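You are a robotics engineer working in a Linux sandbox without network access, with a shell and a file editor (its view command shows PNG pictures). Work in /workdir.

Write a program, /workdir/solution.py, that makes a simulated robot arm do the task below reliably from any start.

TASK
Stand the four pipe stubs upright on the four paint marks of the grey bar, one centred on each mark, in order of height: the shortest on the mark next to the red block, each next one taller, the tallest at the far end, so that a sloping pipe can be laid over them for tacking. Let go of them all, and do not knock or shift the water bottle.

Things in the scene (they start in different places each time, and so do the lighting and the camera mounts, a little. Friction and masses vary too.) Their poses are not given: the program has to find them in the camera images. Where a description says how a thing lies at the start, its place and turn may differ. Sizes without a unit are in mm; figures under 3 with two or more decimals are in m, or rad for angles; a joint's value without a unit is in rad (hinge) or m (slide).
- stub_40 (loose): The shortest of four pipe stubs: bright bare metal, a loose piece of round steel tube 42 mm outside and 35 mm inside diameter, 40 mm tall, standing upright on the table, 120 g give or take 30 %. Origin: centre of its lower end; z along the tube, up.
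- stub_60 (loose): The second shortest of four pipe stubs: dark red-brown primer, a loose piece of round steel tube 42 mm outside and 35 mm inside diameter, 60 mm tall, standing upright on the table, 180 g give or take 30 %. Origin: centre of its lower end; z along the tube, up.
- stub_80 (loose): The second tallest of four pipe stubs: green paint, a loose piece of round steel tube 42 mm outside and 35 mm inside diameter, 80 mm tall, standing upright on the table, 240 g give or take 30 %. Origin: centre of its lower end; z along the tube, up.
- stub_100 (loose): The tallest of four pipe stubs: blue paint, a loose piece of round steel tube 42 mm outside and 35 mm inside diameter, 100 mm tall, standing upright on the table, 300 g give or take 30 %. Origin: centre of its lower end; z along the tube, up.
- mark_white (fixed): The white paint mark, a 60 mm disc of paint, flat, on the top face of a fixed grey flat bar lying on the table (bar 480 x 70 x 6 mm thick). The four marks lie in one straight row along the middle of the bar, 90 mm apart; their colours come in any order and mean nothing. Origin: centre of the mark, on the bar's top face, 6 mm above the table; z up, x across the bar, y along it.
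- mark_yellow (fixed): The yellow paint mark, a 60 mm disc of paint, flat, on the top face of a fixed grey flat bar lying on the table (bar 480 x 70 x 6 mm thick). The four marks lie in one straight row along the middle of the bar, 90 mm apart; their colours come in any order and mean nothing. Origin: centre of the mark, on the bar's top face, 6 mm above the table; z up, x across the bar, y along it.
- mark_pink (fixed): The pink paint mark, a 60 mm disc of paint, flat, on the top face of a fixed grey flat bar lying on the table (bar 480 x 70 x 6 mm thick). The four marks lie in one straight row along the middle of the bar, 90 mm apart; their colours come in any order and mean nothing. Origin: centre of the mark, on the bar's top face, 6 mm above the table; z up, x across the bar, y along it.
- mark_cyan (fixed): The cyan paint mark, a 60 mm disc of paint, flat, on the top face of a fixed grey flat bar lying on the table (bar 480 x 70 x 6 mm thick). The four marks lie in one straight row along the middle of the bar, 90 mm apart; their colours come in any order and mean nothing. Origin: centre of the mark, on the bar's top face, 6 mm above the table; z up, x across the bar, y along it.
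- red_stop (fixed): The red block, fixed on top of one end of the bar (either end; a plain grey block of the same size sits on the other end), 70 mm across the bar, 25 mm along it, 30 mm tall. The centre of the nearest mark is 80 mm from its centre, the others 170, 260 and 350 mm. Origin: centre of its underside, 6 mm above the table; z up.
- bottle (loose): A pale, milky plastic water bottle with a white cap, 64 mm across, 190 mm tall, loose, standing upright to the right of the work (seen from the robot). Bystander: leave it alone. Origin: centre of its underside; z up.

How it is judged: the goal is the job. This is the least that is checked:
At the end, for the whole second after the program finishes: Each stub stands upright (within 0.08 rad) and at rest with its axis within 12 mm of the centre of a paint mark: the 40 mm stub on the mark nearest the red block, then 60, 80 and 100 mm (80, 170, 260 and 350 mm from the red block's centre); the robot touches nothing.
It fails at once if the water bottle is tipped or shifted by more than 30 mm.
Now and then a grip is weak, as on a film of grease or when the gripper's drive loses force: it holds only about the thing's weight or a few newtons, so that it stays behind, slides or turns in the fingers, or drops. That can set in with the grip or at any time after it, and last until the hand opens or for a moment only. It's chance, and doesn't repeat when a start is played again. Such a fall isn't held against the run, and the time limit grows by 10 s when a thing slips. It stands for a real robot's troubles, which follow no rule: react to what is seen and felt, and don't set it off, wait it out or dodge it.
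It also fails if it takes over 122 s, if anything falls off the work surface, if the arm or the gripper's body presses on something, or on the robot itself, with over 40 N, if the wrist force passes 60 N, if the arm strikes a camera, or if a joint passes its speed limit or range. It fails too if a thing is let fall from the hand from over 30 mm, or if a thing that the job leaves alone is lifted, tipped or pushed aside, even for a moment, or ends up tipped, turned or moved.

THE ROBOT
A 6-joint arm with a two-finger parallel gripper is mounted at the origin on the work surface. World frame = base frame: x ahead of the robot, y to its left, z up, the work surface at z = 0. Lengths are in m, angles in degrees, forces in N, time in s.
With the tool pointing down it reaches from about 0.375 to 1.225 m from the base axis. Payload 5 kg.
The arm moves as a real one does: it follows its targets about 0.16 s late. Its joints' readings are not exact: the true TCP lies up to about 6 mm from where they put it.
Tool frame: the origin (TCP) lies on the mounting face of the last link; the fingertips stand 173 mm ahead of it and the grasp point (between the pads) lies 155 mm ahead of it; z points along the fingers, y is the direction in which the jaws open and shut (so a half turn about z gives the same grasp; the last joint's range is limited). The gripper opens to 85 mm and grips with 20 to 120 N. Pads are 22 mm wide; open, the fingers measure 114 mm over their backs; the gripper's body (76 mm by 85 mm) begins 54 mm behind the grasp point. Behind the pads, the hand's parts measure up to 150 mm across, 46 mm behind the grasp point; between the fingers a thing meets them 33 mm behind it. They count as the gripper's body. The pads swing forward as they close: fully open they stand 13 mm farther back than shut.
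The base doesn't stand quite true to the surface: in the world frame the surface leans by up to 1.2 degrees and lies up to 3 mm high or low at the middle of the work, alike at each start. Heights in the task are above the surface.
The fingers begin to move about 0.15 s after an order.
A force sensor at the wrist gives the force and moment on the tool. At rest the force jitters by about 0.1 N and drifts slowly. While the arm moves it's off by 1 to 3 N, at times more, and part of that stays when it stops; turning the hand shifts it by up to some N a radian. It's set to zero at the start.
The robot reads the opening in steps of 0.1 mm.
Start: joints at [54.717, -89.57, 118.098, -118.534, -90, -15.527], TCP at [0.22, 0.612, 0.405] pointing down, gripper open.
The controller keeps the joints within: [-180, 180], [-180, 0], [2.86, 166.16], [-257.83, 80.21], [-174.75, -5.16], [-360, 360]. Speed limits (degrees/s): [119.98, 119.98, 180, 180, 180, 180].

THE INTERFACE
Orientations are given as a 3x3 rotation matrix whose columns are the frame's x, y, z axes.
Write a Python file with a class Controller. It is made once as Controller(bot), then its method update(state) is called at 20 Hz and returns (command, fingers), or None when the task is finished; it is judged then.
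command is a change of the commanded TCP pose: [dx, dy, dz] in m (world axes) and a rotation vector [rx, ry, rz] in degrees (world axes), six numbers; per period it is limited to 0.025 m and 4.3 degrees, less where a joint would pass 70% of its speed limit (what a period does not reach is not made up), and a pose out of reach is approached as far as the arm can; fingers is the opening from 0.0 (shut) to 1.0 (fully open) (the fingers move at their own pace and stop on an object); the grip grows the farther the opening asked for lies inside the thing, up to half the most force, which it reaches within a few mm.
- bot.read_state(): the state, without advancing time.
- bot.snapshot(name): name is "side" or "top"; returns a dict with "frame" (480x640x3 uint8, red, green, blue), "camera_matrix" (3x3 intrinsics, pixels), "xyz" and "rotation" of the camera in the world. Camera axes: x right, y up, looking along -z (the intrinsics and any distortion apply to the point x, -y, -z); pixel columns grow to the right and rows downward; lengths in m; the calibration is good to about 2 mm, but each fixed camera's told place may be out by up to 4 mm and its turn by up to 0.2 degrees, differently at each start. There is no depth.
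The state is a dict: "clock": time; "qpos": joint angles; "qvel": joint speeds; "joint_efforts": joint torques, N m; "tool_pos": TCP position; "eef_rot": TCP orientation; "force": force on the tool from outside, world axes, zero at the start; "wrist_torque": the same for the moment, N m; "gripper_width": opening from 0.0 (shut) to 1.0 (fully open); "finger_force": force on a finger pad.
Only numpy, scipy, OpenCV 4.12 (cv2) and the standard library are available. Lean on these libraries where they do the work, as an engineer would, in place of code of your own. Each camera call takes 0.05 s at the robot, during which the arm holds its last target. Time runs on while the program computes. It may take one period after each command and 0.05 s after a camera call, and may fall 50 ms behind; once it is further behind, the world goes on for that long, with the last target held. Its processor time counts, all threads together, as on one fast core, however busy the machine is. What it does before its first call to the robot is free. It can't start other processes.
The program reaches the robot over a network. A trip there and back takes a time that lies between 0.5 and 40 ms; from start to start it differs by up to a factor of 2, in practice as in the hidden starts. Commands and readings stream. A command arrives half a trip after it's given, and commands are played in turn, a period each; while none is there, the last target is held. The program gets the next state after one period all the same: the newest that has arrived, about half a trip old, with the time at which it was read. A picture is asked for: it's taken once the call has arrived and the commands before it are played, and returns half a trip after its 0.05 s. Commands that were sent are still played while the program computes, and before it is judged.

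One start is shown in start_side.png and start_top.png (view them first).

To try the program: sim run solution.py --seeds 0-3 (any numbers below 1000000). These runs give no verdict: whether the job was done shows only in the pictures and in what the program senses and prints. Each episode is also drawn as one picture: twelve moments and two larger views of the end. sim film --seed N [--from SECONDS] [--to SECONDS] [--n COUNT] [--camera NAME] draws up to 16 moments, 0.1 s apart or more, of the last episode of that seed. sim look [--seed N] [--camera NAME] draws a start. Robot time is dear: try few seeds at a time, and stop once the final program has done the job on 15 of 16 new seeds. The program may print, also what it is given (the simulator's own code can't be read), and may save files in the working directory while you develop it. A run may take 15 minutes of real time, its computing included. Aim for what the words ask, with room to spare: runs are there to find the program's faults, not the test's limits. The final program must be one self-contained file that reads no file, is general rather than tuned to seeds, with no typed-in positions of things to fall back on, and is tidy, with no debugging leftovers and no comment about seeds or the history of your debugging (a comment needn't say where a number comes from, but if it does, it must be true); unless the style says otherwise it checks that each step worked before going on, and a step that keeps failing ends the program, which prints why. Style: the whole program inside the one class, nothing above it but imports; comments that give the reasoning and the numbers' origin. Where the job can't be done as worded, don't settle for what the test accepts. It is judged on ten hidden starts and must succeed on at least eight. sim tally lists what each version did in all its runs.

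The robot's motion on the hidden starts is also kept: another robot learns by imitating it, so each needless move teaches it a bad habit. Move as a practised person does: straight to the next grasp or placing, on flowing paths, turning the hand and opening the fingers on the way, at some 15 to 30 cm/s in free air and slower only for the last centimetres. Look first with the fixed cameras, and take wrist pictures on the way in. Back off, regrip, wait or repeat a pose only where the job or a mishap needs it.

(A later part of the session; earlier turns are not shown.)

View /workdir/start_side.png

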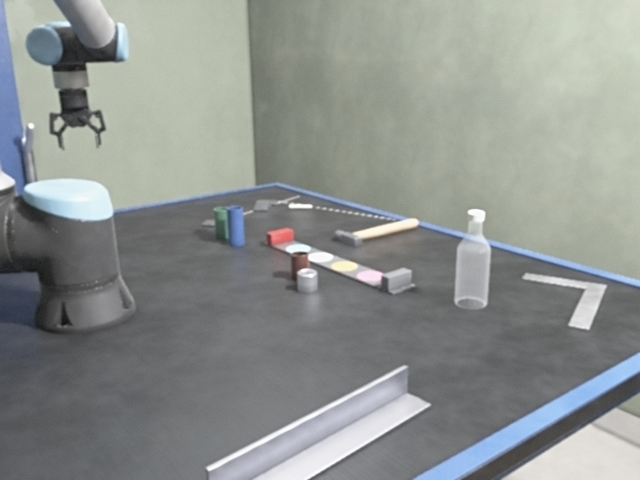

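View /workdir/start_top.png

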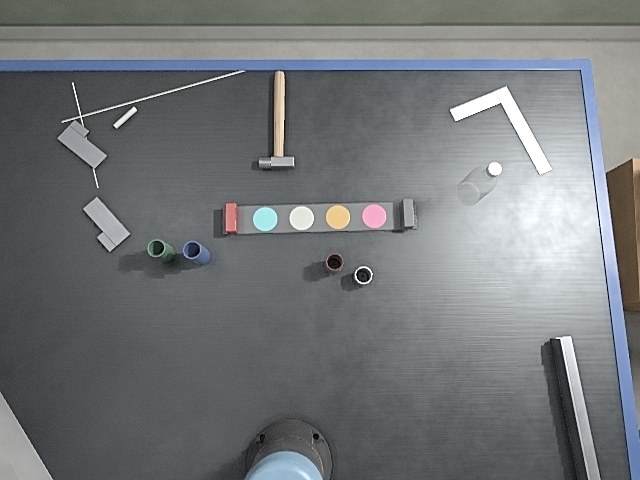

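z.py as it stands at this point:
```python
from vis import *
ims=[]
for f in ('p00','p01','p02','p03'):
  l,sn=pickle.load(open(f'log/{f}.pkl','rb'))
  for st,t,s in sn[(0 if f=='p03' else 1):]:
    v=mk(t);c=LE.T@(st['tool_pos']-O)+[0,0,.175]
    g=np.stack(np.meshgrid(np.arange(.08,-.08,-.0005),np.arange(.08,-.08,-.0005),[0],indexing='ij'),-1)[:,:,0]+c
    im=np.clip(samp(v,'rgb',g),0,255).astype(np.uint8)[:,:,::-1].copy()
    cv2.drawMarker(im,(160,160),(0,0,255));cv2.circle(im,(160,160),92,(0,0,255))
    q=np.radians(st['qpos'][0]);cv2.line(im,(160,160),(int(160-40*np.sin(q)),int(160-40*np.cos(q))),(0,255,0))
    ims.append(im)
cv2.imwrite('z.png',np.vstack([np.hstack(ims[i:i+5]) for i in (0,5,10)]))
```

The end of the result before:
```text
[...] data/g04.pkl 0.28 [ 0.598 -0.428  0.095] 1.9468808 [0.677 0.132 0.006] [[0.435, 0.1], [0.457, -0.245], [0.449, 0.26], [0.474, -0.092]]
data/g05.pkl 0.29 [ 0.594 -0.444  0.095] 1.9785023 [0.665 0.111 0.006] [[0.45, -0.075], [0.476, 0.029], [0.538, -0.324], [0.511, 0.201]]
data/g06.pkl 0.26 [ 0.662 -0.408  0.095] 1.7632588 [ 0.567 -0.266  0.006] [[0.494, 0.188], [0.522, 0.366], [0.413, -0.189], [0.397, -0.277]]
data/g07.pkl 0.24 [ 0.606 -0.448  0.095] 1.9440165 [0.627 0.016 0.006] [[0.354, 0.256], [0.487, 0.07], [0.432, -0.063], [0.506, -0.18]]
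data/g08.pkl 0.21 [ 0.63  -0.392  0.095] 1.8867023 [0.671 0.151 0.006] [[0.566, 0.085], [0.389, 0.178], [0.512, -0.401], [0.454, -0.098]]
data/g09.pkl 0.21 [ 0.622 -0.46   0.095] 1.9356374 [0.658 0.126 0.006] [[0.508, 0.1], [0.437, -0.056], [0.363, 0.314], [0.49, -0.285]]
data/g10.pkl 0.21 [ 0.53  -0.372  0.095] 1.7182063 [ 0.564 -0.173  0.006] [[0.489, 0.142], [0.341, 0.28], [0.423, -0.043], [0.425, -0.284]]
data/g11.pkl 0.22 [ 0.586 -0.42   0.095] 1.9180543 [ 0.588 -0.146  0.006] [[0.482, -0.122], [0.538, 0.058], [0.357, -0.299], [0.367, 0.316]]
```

```bash
cd /workdir; sim run dev.py --seeds 0-1
```

```text
seed 0: ran (27.98 s, 0.09 s of it while the program computed)
  peaks (forces smoothed over 0.04 s; joint_speed as a share of its limit): {'wrist_N': 8.03, 'joint_speed': 0.33}
  printed:
    transfer 2 0.0 [431. 246.  40.]
      grip 3.1 41.16 41.6 22.3 track [0.2 0.  0.2]
      down 5.8 None [-0.2  0.1  0.2] [-2.1, -2.1, -2.0, -2.0, -1.8, -1.7] 1.5
    transfer 3 6.0 [ 424. -394.   50.]
      grip 9.6 41.88 41.9 16.6 track [ 0.1 -0.1  0.2]
      learn [112.2, 192.2, 8.8, 340.3] [ 5.9 -6.5] [-6.2  2.2] [0.83 1.  ]
      down 12.4 None [-0.2  0.1  0.1] [-4.1, -3.9, -4.1, -3.7, -4.0, -3.8] 0.3
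    transfer 2 12.6 [617. -17.  46.]
      grip 14.8 40.55 41.0 17.8 track [ 0.1 -0.   0.1]
      down 16.1 None [-0.2  0.1  0.2] [-2.0, -2.2, -2.2, -2.1, -1.7, -2.0] 1.9
    transfer 1 16.4 [510. -74.  30.]
      grip 18.5 41.16 41.5 14.4 track [ 0.1 -0.1  0.1]
      down 20.9 None [-0.2  0.   0.2] [-2.2, -2.3, -2.2, -2.3, -1.9, -1.8] 1.8
    transfer 0 21.1 [537. 144.  20.]
      grip 23.1 41.16 41.5 14.5 track [ 0.2 -0.   0.1]
      learn [112.1, 2.2, 0.0, 0.0] [ 3.4 -7.3] [-6.6  2.7] [0.92 0.86]
      learn [112.1, 2.2, 1.7, 0.0] [ 5.  -5.4] [-6.7  3.1] [0.86 0.92]
      learn [112.1, 2.2, 1.7, 2.1] [ 8.1 -1.6] [-7.  3.] [0.82 1.  ]
      down 25.1 None [0.  0.  0.2] [-1.0, -1.2, -0.9, -1.2, -1.0, 1.3] 2.8
      learn [0.7, 2.2, 1.7, 2.1] [ 4.2 -7.4] [-7.1  2.9] [0.88 1.  ]
    Done; mm off the marks: [0.7, 2.1, 1.5, 1.9]
    /workdir/log/r004.pkl offset [-7.1  2.9] slow [(0.0, 0.42), (3.1, 0.07), (9.6, 0.06), (23.1, 0.06), (26.6, 0.07)]
seed 1: ran (27.87 s, 0.05 s of it while the program computed)
  peaks (forces smoothed over 0.04 s; joint_speed as a share of its limit): {'wrist_N': 8.22, 'joint_speed': 0.32}
  printed:
    transfer 0 0.0 [458. 183.  20.]
      grip 3.5 40.34 40.7 14.8 track [0.2 0.  0.1]
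      down 5.7 None [-0.   0.   0.1] [-1.7, -1.3, -1.0, -1.1, -1.4, -0.4] 2.7
    transfer 2 6.0 [464.  44.  40.]
      grip 8.6 40.49 40.8 17.0 track [ 0.2 -0.   0.1]
      learn [1.6, 481.5, 215.9, 135.0] [-1.2 -1.1] [ 0.6 -0.2] [0.82 1.  ]
      down 11.1 None [-0.1  0.   0.2] [-1.9, -1.8, -2.0, -1.7, -2.0, -1.9] 2.6
    transfer 3 11.3 [573. -33.  50.]
      grip 13.5 40.4 40.8 17.5 track [ 0.1 -0.   0.1]
      down 15.5 None [-0.1  0.1  0.2] [-3.4, -3.7, -3.4, -3.7, -3.2, -0.8] 3.0
    transfer 1 15.7 [ 315. -269.   30.]
      grip 19.0 40.63 41.0 17.1 track [ 0.1 -0.2  0.2]
      down 22.3 None [-0.1  0.   0.2] [-2.0, -1.7, -1.5, -1.6, -1.4, -1.5] 1.6
      learn [1.6, 1.3, 0.0, 0.0] [-1.1  1.4] [ 0.8 -0.8] [0.79 0.83]
    Giving up at 26.5 s: cannot find the 80 mm stub, the 100 mm stub
    /workdir/log/r004.pkl offset [ 0.8 -0.8] slow [(0.0, 0.44), (3.5, 0.05), (19.0, 0.18), (23.9, 0.17), (26.5, 0.19)]
seed 0 drawn, picture: /workdir/pics/film_20_0.png
seed 1 drawn, picture: /workdir/pics/film_20_1.png
2 run
```

View /workdir/pics/film_20_1.png

```bash
cd /workdir; sed -i "s|s.tag=.*|s.tag='/workdir/log/r%03d_%d.pkl'%(len(os.listdir('/workdir/log')),int.from_bytes(os.urandom(2),'big'))|" dev.py; cat > z.py <<'E'
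import pickle,cv2,numpy as np
d=pickle.load(open('log/r004.pkl','rb'))
sh=[s for s in d['shots'] if s[0]=='top']
ims=[cv2.resize(s[4]['frame'][130:290,170:400,::-1],None,fx=4,fy=4,interpolation=cv2.INTER_CUBIC) for s in sh[-4:]]
cv2.imwrite('z.png',np.vstack([np.hstack(ims[:2]),np.hstack(ims[2:])]))
for st,p,o,t in d['log']:
    if st['gripper_width']*85<50 and st['clock']<11: print(round(st['clock'],2),round(o*1e3,2),round(st['gripper_width']*85,1),round(st['finger_force'],1),st['force'].round(1))
E
python3 z.py
```

View /workdir/z.png

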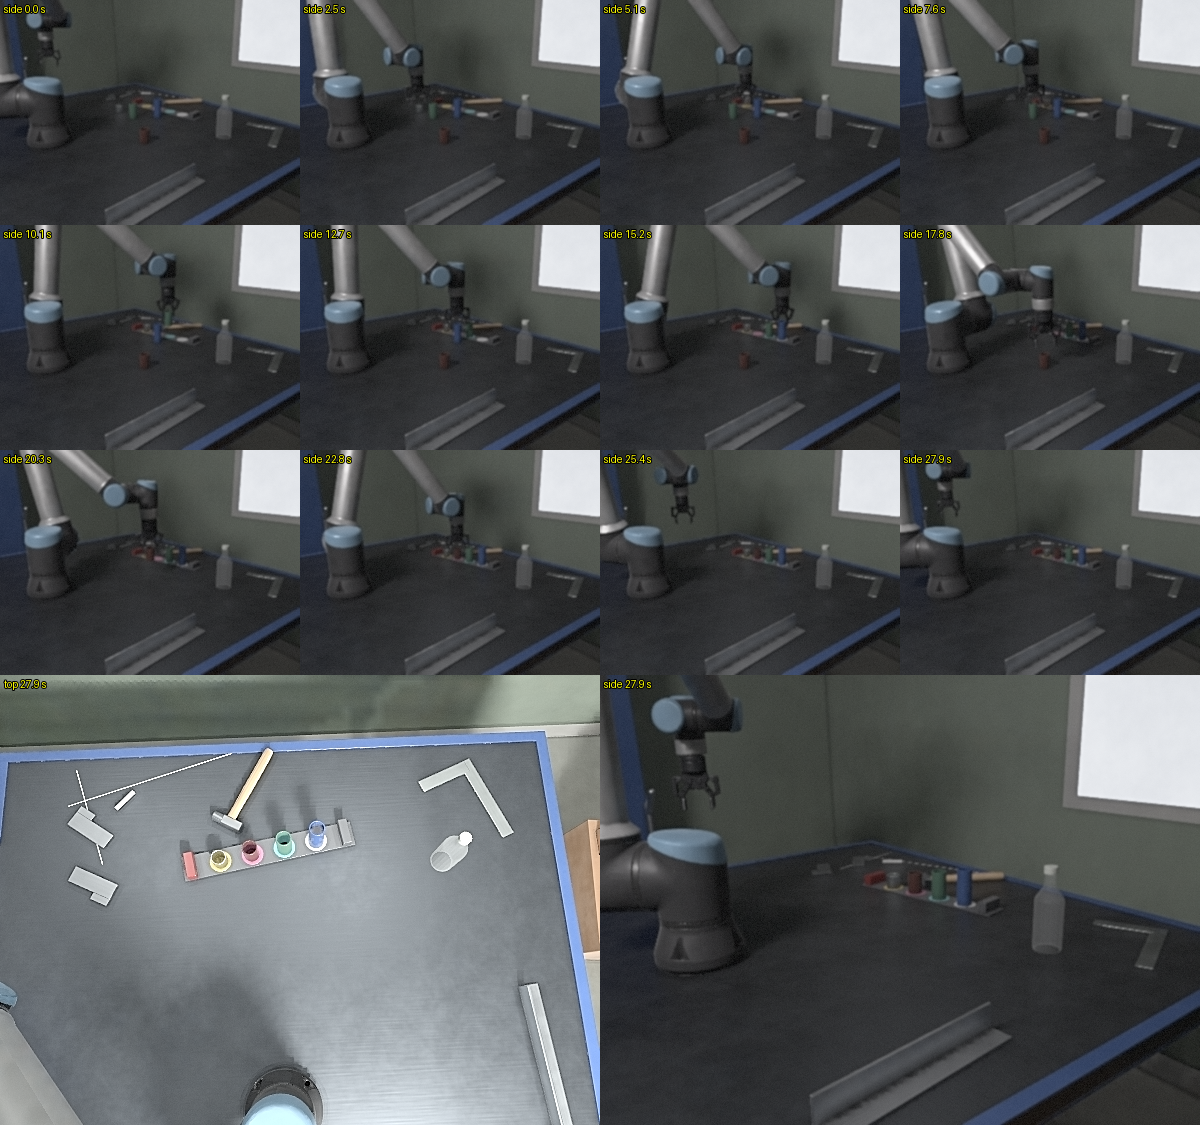

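```text
3.05 41.16 44.8 0.8 [-1.3  0.5  1.4]
3.1 41.16 41.6 21.3 [-0.9  0.2  5.5]
3.15 41.16 41.6 22.3 [-0.9 -0.2  4.1]
3.28 41.16 41.6 22.4 [-1.3 -0.2  4.6]
3.33 41.16 41.6 22.3 [-0.3  0.1  2.2]
3.38 41.16 41.6 22.3 [-0.1  0.1 -2.9]
3.43 41.16 41.6 22.4 [-0.2  0.2 -2.8]
3.48 41.16 41.6 22.4 [-0.2  0.7 -3.4]
3.53 41.16 41.6 22.4 [ 0.3  0.6 -3.9]
3.58 41.16 41.6 22.4 [-0.6  0.8 -2.6]
3.63 41.16 41.6 22.4 [-1.5  1.1 -3.5]
3.68 41.16 41.6 22.4 [-1.1  1.6 -1.9]
3.73 41.16 41.6 22.4 [-1.1  1.6 -1.9]
3.78 41.16 41.6 22.4 [-0.7  0.8 -0.9]
3.83 41.16 41.6 22.4 [ 0.1  0.6 -1.1]
3.88 41.16 41.6 22.4 [ 0.5  0.5 -1.8]
3.93 41.16 41.6 22.4 [-1.1  1.1 -2.5]
3.98 41.16 41.6 22.4 [-1.1  0.6 -0.9]
4.03 41.16 41.6 22.4 [-0.9  0.7 -1. ]
4.08 41.16 41.6 22.4 [ 0.3 -0.9 -1.5]
4.13 41.16 41.6 22.4 [-0. -2. -2.]
4.18 41.16 41.6 22.4 [ 0.3 -1.2 -1.8]
4.23 41.16 41.6 22.4 [-0.2 -0.9 -1.2]
4.28 41.16 41.6 22.4 [-0.1  0.2 -1.7]
4.33 41.16 41.6 22.4 [-0.7  0.2 -1.8]
4.38 41.16 41.6 22.4 [-1.6  1.1 -1.9]
4.43 41.16 41.6 22.4 [-0.7  0.4 -1.7]
4.48 41.16 41.6 22.4 [-0.3  0.9 -2.3]
4.53 41.16 41.6 22.4 [ 0.5  1.2 -2.3]
4.58 41.16 41.6 22.4 [ 0.3 -0.1 -1.8]
4.63 41.16 41.6 22.4 [ 0.8  0.2 -1.8]
4.68 41.16 41.6 22.4 [-0.2 -2.2 -0.8]
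4.73 41.16 41.6 22.4 [ 1.1 -1.3 -0.8]
4.78 41.16 41.6 22.4 [ 0.1 -1.4 -1.8]
4.83 41.16 41.6 22.4 [ 0.8 -1.  -2.1]
4.88 41.16 41.6 22.4 [ 1.  -1.4 -1.4]
4.93 41.16 41.6 22.4 [ 1.2  0.1 -1.8]
4.98 41.16 41.6 22.4 [ 1.1 -0.8 -1.7]
5.03 41.16 41.6 22.4 [ 0.7 -0.7 -2.5]
5.08 41.16 41.6 22.4 [ 0.2 -0.3 -2.9]
5.13 41.16 41.6 22.4 [-0.7 -0.4 -3.1]
5.18 41.16 41.6 22.4 [-0.3 -0.9 -2.4]
5.23 41.16 41.6 22.4 [ 0.2 -0.4 -2.1]
5.28 41.16 41.6 22.4 [ 0.3 -0.2 -2.5]
5.33 41.16 41.6 22.4 [ 0.   0.2 -2.6]
5.38 41.16 41.6 22.4 [-0.   0.5 -2. ]
5.43 41.16 41.6 22.4 [-0.1  0.1 -2.2]
5.48 41.16 41.6 22.4 [-0.1 -0.1 -2.1]
5.53 41.16 41.6 22.4 [ 0.1 -0.1 -2.1]
5.58 41.16 41.6 22.4 [-0.2  0.1 -2. ]
5.63 41.16 41.6 22.4 [-0.4  0.3 -2. ]
5.68 41.16 41.6 22.4 [ 0.2  0.2 -1.8]
5.73 41.16 41.6 22.4 [ 0.3 -0.1 -1.7]
5.78 75.0 41.6 22.7 [-0.7 -0.3  1.5]
5.83 75.0 41.6 22.8 [-1.   0.2  2.7]
5.88 75.0 41.6 23.0 [-1.4  0.3  4.8]
5.93 75.0 41.6 23.1 [-1.5  0.6  5.7]
5.98 75.0 43.0 0.0 [0.  0.3 0. ]
6.03 75.0 49.8 0.0 [-0.   0.2 -0.1]
9.03 41.16 44.8 0.0 [-0.3  0.   0.2]
9.08 41.16 41.6 24.8 [-1.2  0.9  5.5]
9.13 41.52 41.6 25.7 [-0.9  1.1  5.3]
9.18 41.52 41.6 25.7 [-1.   1.1  5.3]
9.23 41.52 41.6 25.7 [-1.   1.   5.2]
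9.28 41.52 41.6 25.7 [-0.9  1.1  5.3]
9.33 41.52 41.6 25.7 [-0.9  1.2  5.3]
9.38 41.88 41.6 25.7 [-0.8  1.2  5.2]
9.43 41.88 41.6 25.7 [-0.8  0.9  5.3]
9.48 41.88 41.6 25.7 [-0.9  1.1  5.3]
9.53 41.88 41.6 25.7 [-0.8  1.   5.2]
9.58 41.88 41.9 19.0 [-0.6  0.7  3.3]
9.63 41.88 41.9 16.6 [-0.5  0.5  3.7]
9.78 41.88 41.9 16.6 [-0.7  0.5  4. ]
9.82 41.88 41.9 16.4 [-0.2  0.1  2.2]
9.88 41.88 41.9 15.9 [-0.3  0.1 -4.3]
9.93 41.88 41.9 15.9 [-0.1  0.2 -4.9]
9.97 41.88 41.9 15.9 [-1.   0.3 -5.2]
10.03 41.88 41.9 15.9 [-0.4  1.1 -6. ]
10.07 41.88 41.9 15.9 [-0.5  0.2 -4.6]
10.12 41.88 41.9 15.9 [-0.4 -0.7 -4.7]
10.18 41.88 41.9 15.9 [-1.3 -1.  -3.9]
10.22 41.88 41.9 15.9 [-2.3 -0.8 -3.3]
10.28 41.88 41.9 15.9 [-1.8 -1.9 -3.4]
10.32 41.88 41.9 15.9 [ 0.3 -0.9 -3.5]
10.38 41.88 41.9 15.9 [-0.2 -0.9 -4. ]
10.43 41.88 41.9 15.9 [ 0.3 -0.1 -3.1]
10.47 41.88 41.9 15.9 [ 0.7 -0.  -2.9]
10.53 41.88 41.9 15.9 [ 0.2 -0.6 -2.7]
10.57 41.88 41.9 15.9 [ 0.1 -0.6 -2.7]
10.62 41.88 41.9 15.9 [ 1.3 -1.  -3.3]
10.68 41.88 41.9 15.9 [ 0.7 -0.7 -2. ]
10.72 41.88 41.9 15.9 [ 1.2 -0.6 -3.1]
10.78 41.88 41.9 15.9 [-0.8 -1.3 -2.8]
10.82 41.88 41.9 15.9 [ 0.1 -1.6 -3.9]
10.88 41.88 41.9 15.9 [-0.  -0.9 -3.6]
10.93 41.88 41.9 15.9 [ 1.  -1.5 -4. ]
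10.97 41.88 41.9 15.9 [ 0.7 -0.8 -3.2]
```

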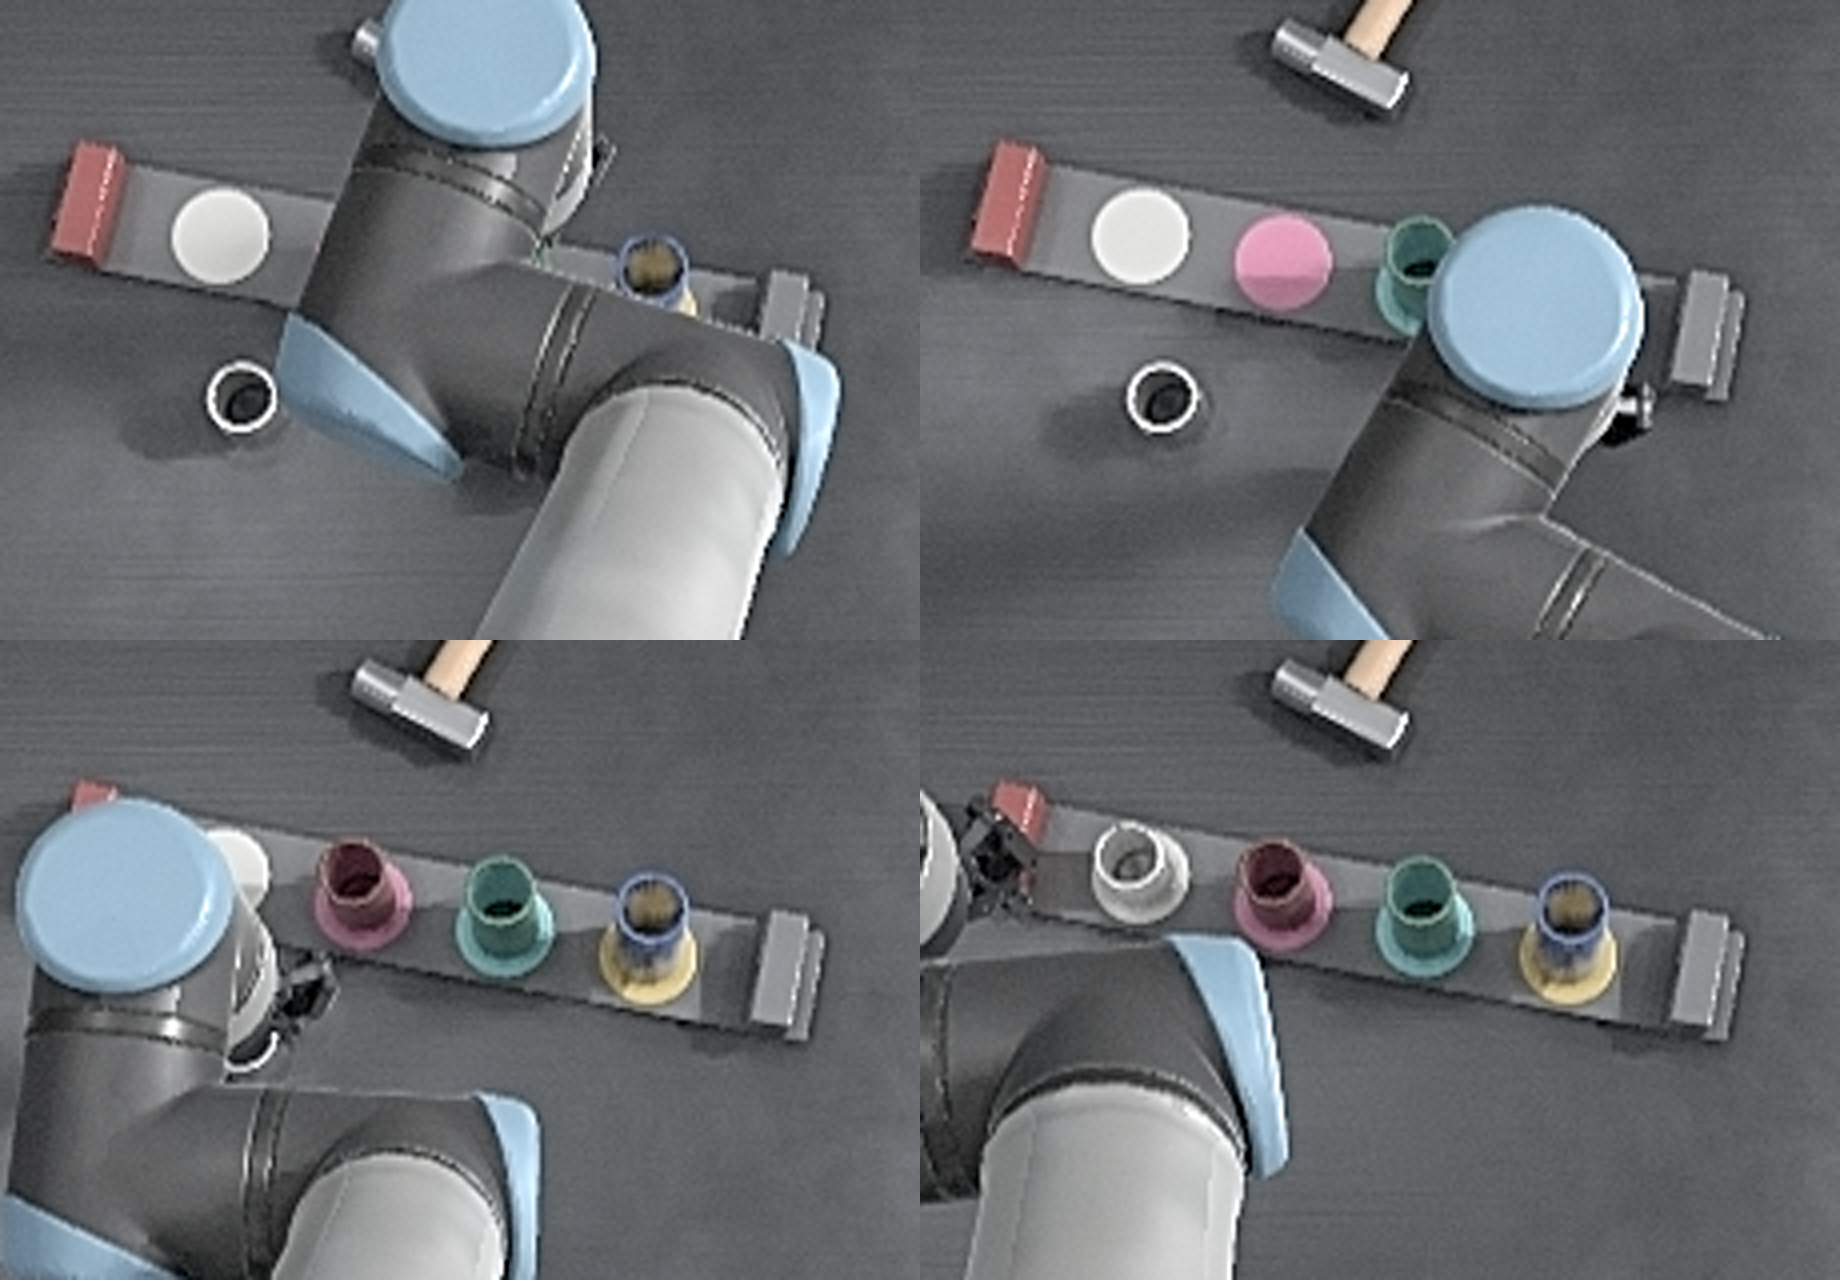

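```bash
cd /workdir; cat > lay.py <<'E'
import numpy as np, pickle, os
from scipy.spatial.transform import Rotation
_d={}
exec(open('/workdir/dev.py').read(),_d)
class Controller(_d['Controller']):
    def lay(s,i,yawdeg):
        h=s.HEIGHTS[i];c=s.centres[i]
        g=s.to_arm(c)+(h/2-.012)*s.UP
        a=np.radians(yawdeg);j=np.array([np.cos(a),np.sin(a),0]);
        if j@s.rot[:,1]<0:j=-j
        rot=np.c_[np.cross(j,-s.UP),j,-s.UP]
        s.opening=s.OPEN
        yield from s.follow(s.plan(g,rot,s.obstacles(),entry=.04),.04)
        yield from s.grip()
        t=np.radians(62 if i==0 else 45)
        sg=np.sign(np.cross(j,s.UP)@c)
        r2=Rotation.from_rotvec(sg*t*j).as_matrix()@rot
        p=g.copy();p[2]=(h-.012)*np.cos(t)+.021*np.sin(t)+.004
        yield from s.follow(s.plan(p,r2,s.obstacles(without=i),entry=.02,load=np.zeros((1,3))),.04)
        yield from s.wait(4); yield from s.release(); yield from s.wait(12)
        s.centres[i]=np.r_[p[:2],.021]
        yield from s.follow(s.plan(np.r_[p[:2],.2],rot,s.obstacles(without=i)),.1)
    def work(s):
        s.survey()
        for i in np.argsort([-c[1] for c in s.centres]):
            yield from s.lay(i,[100,70,120,80][i])
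        yield from s.follow(s.plan(s.park,s.rot,s.obstacles()),.1); yield from s.wait(5)
        s.picture('top');s.picture('side'); yield from s.wait(20); s.picture('top')
E
sim run lay.py --seeds 3-4 | grep -v grip; ls log
```

```text
seed 3: ran (31.24 s, 0.07 s of it while the program computed)
  peaks (forces smoothed over 0.04 s; joint_speed as a share of its limit): {'wrist_N': 5.67, 'joint_speed': 0.45}
  printed:
    /workdir/log/r005_16696.pkl offset [0. 0.] slow [(0.0, 0.62)]
seed 4: ran (31.84 s, 0.08 s of it while the program computed)
  peaks (forces smoothed over 0.04 s; joint_speed as a share of its limit): {'wrist_N': 6.5, 'joint_speed': 0.43}
  printed:
    /workdir/log/r005_4974.pkl offset [0. 0.] slow [(0.0, 0.62), (29.2, 0.06)]
seed 3 drawn, picture: /workdir/pics/film_22_3.png
seed 4 drawn, picture: /workdir/pics/film_22_4.png
2 run
p00.pkl
p01.pkl
p02.pkl
p03.pkl
r004.pkl
r005_16696.pkl
r005_4974.pkl
```

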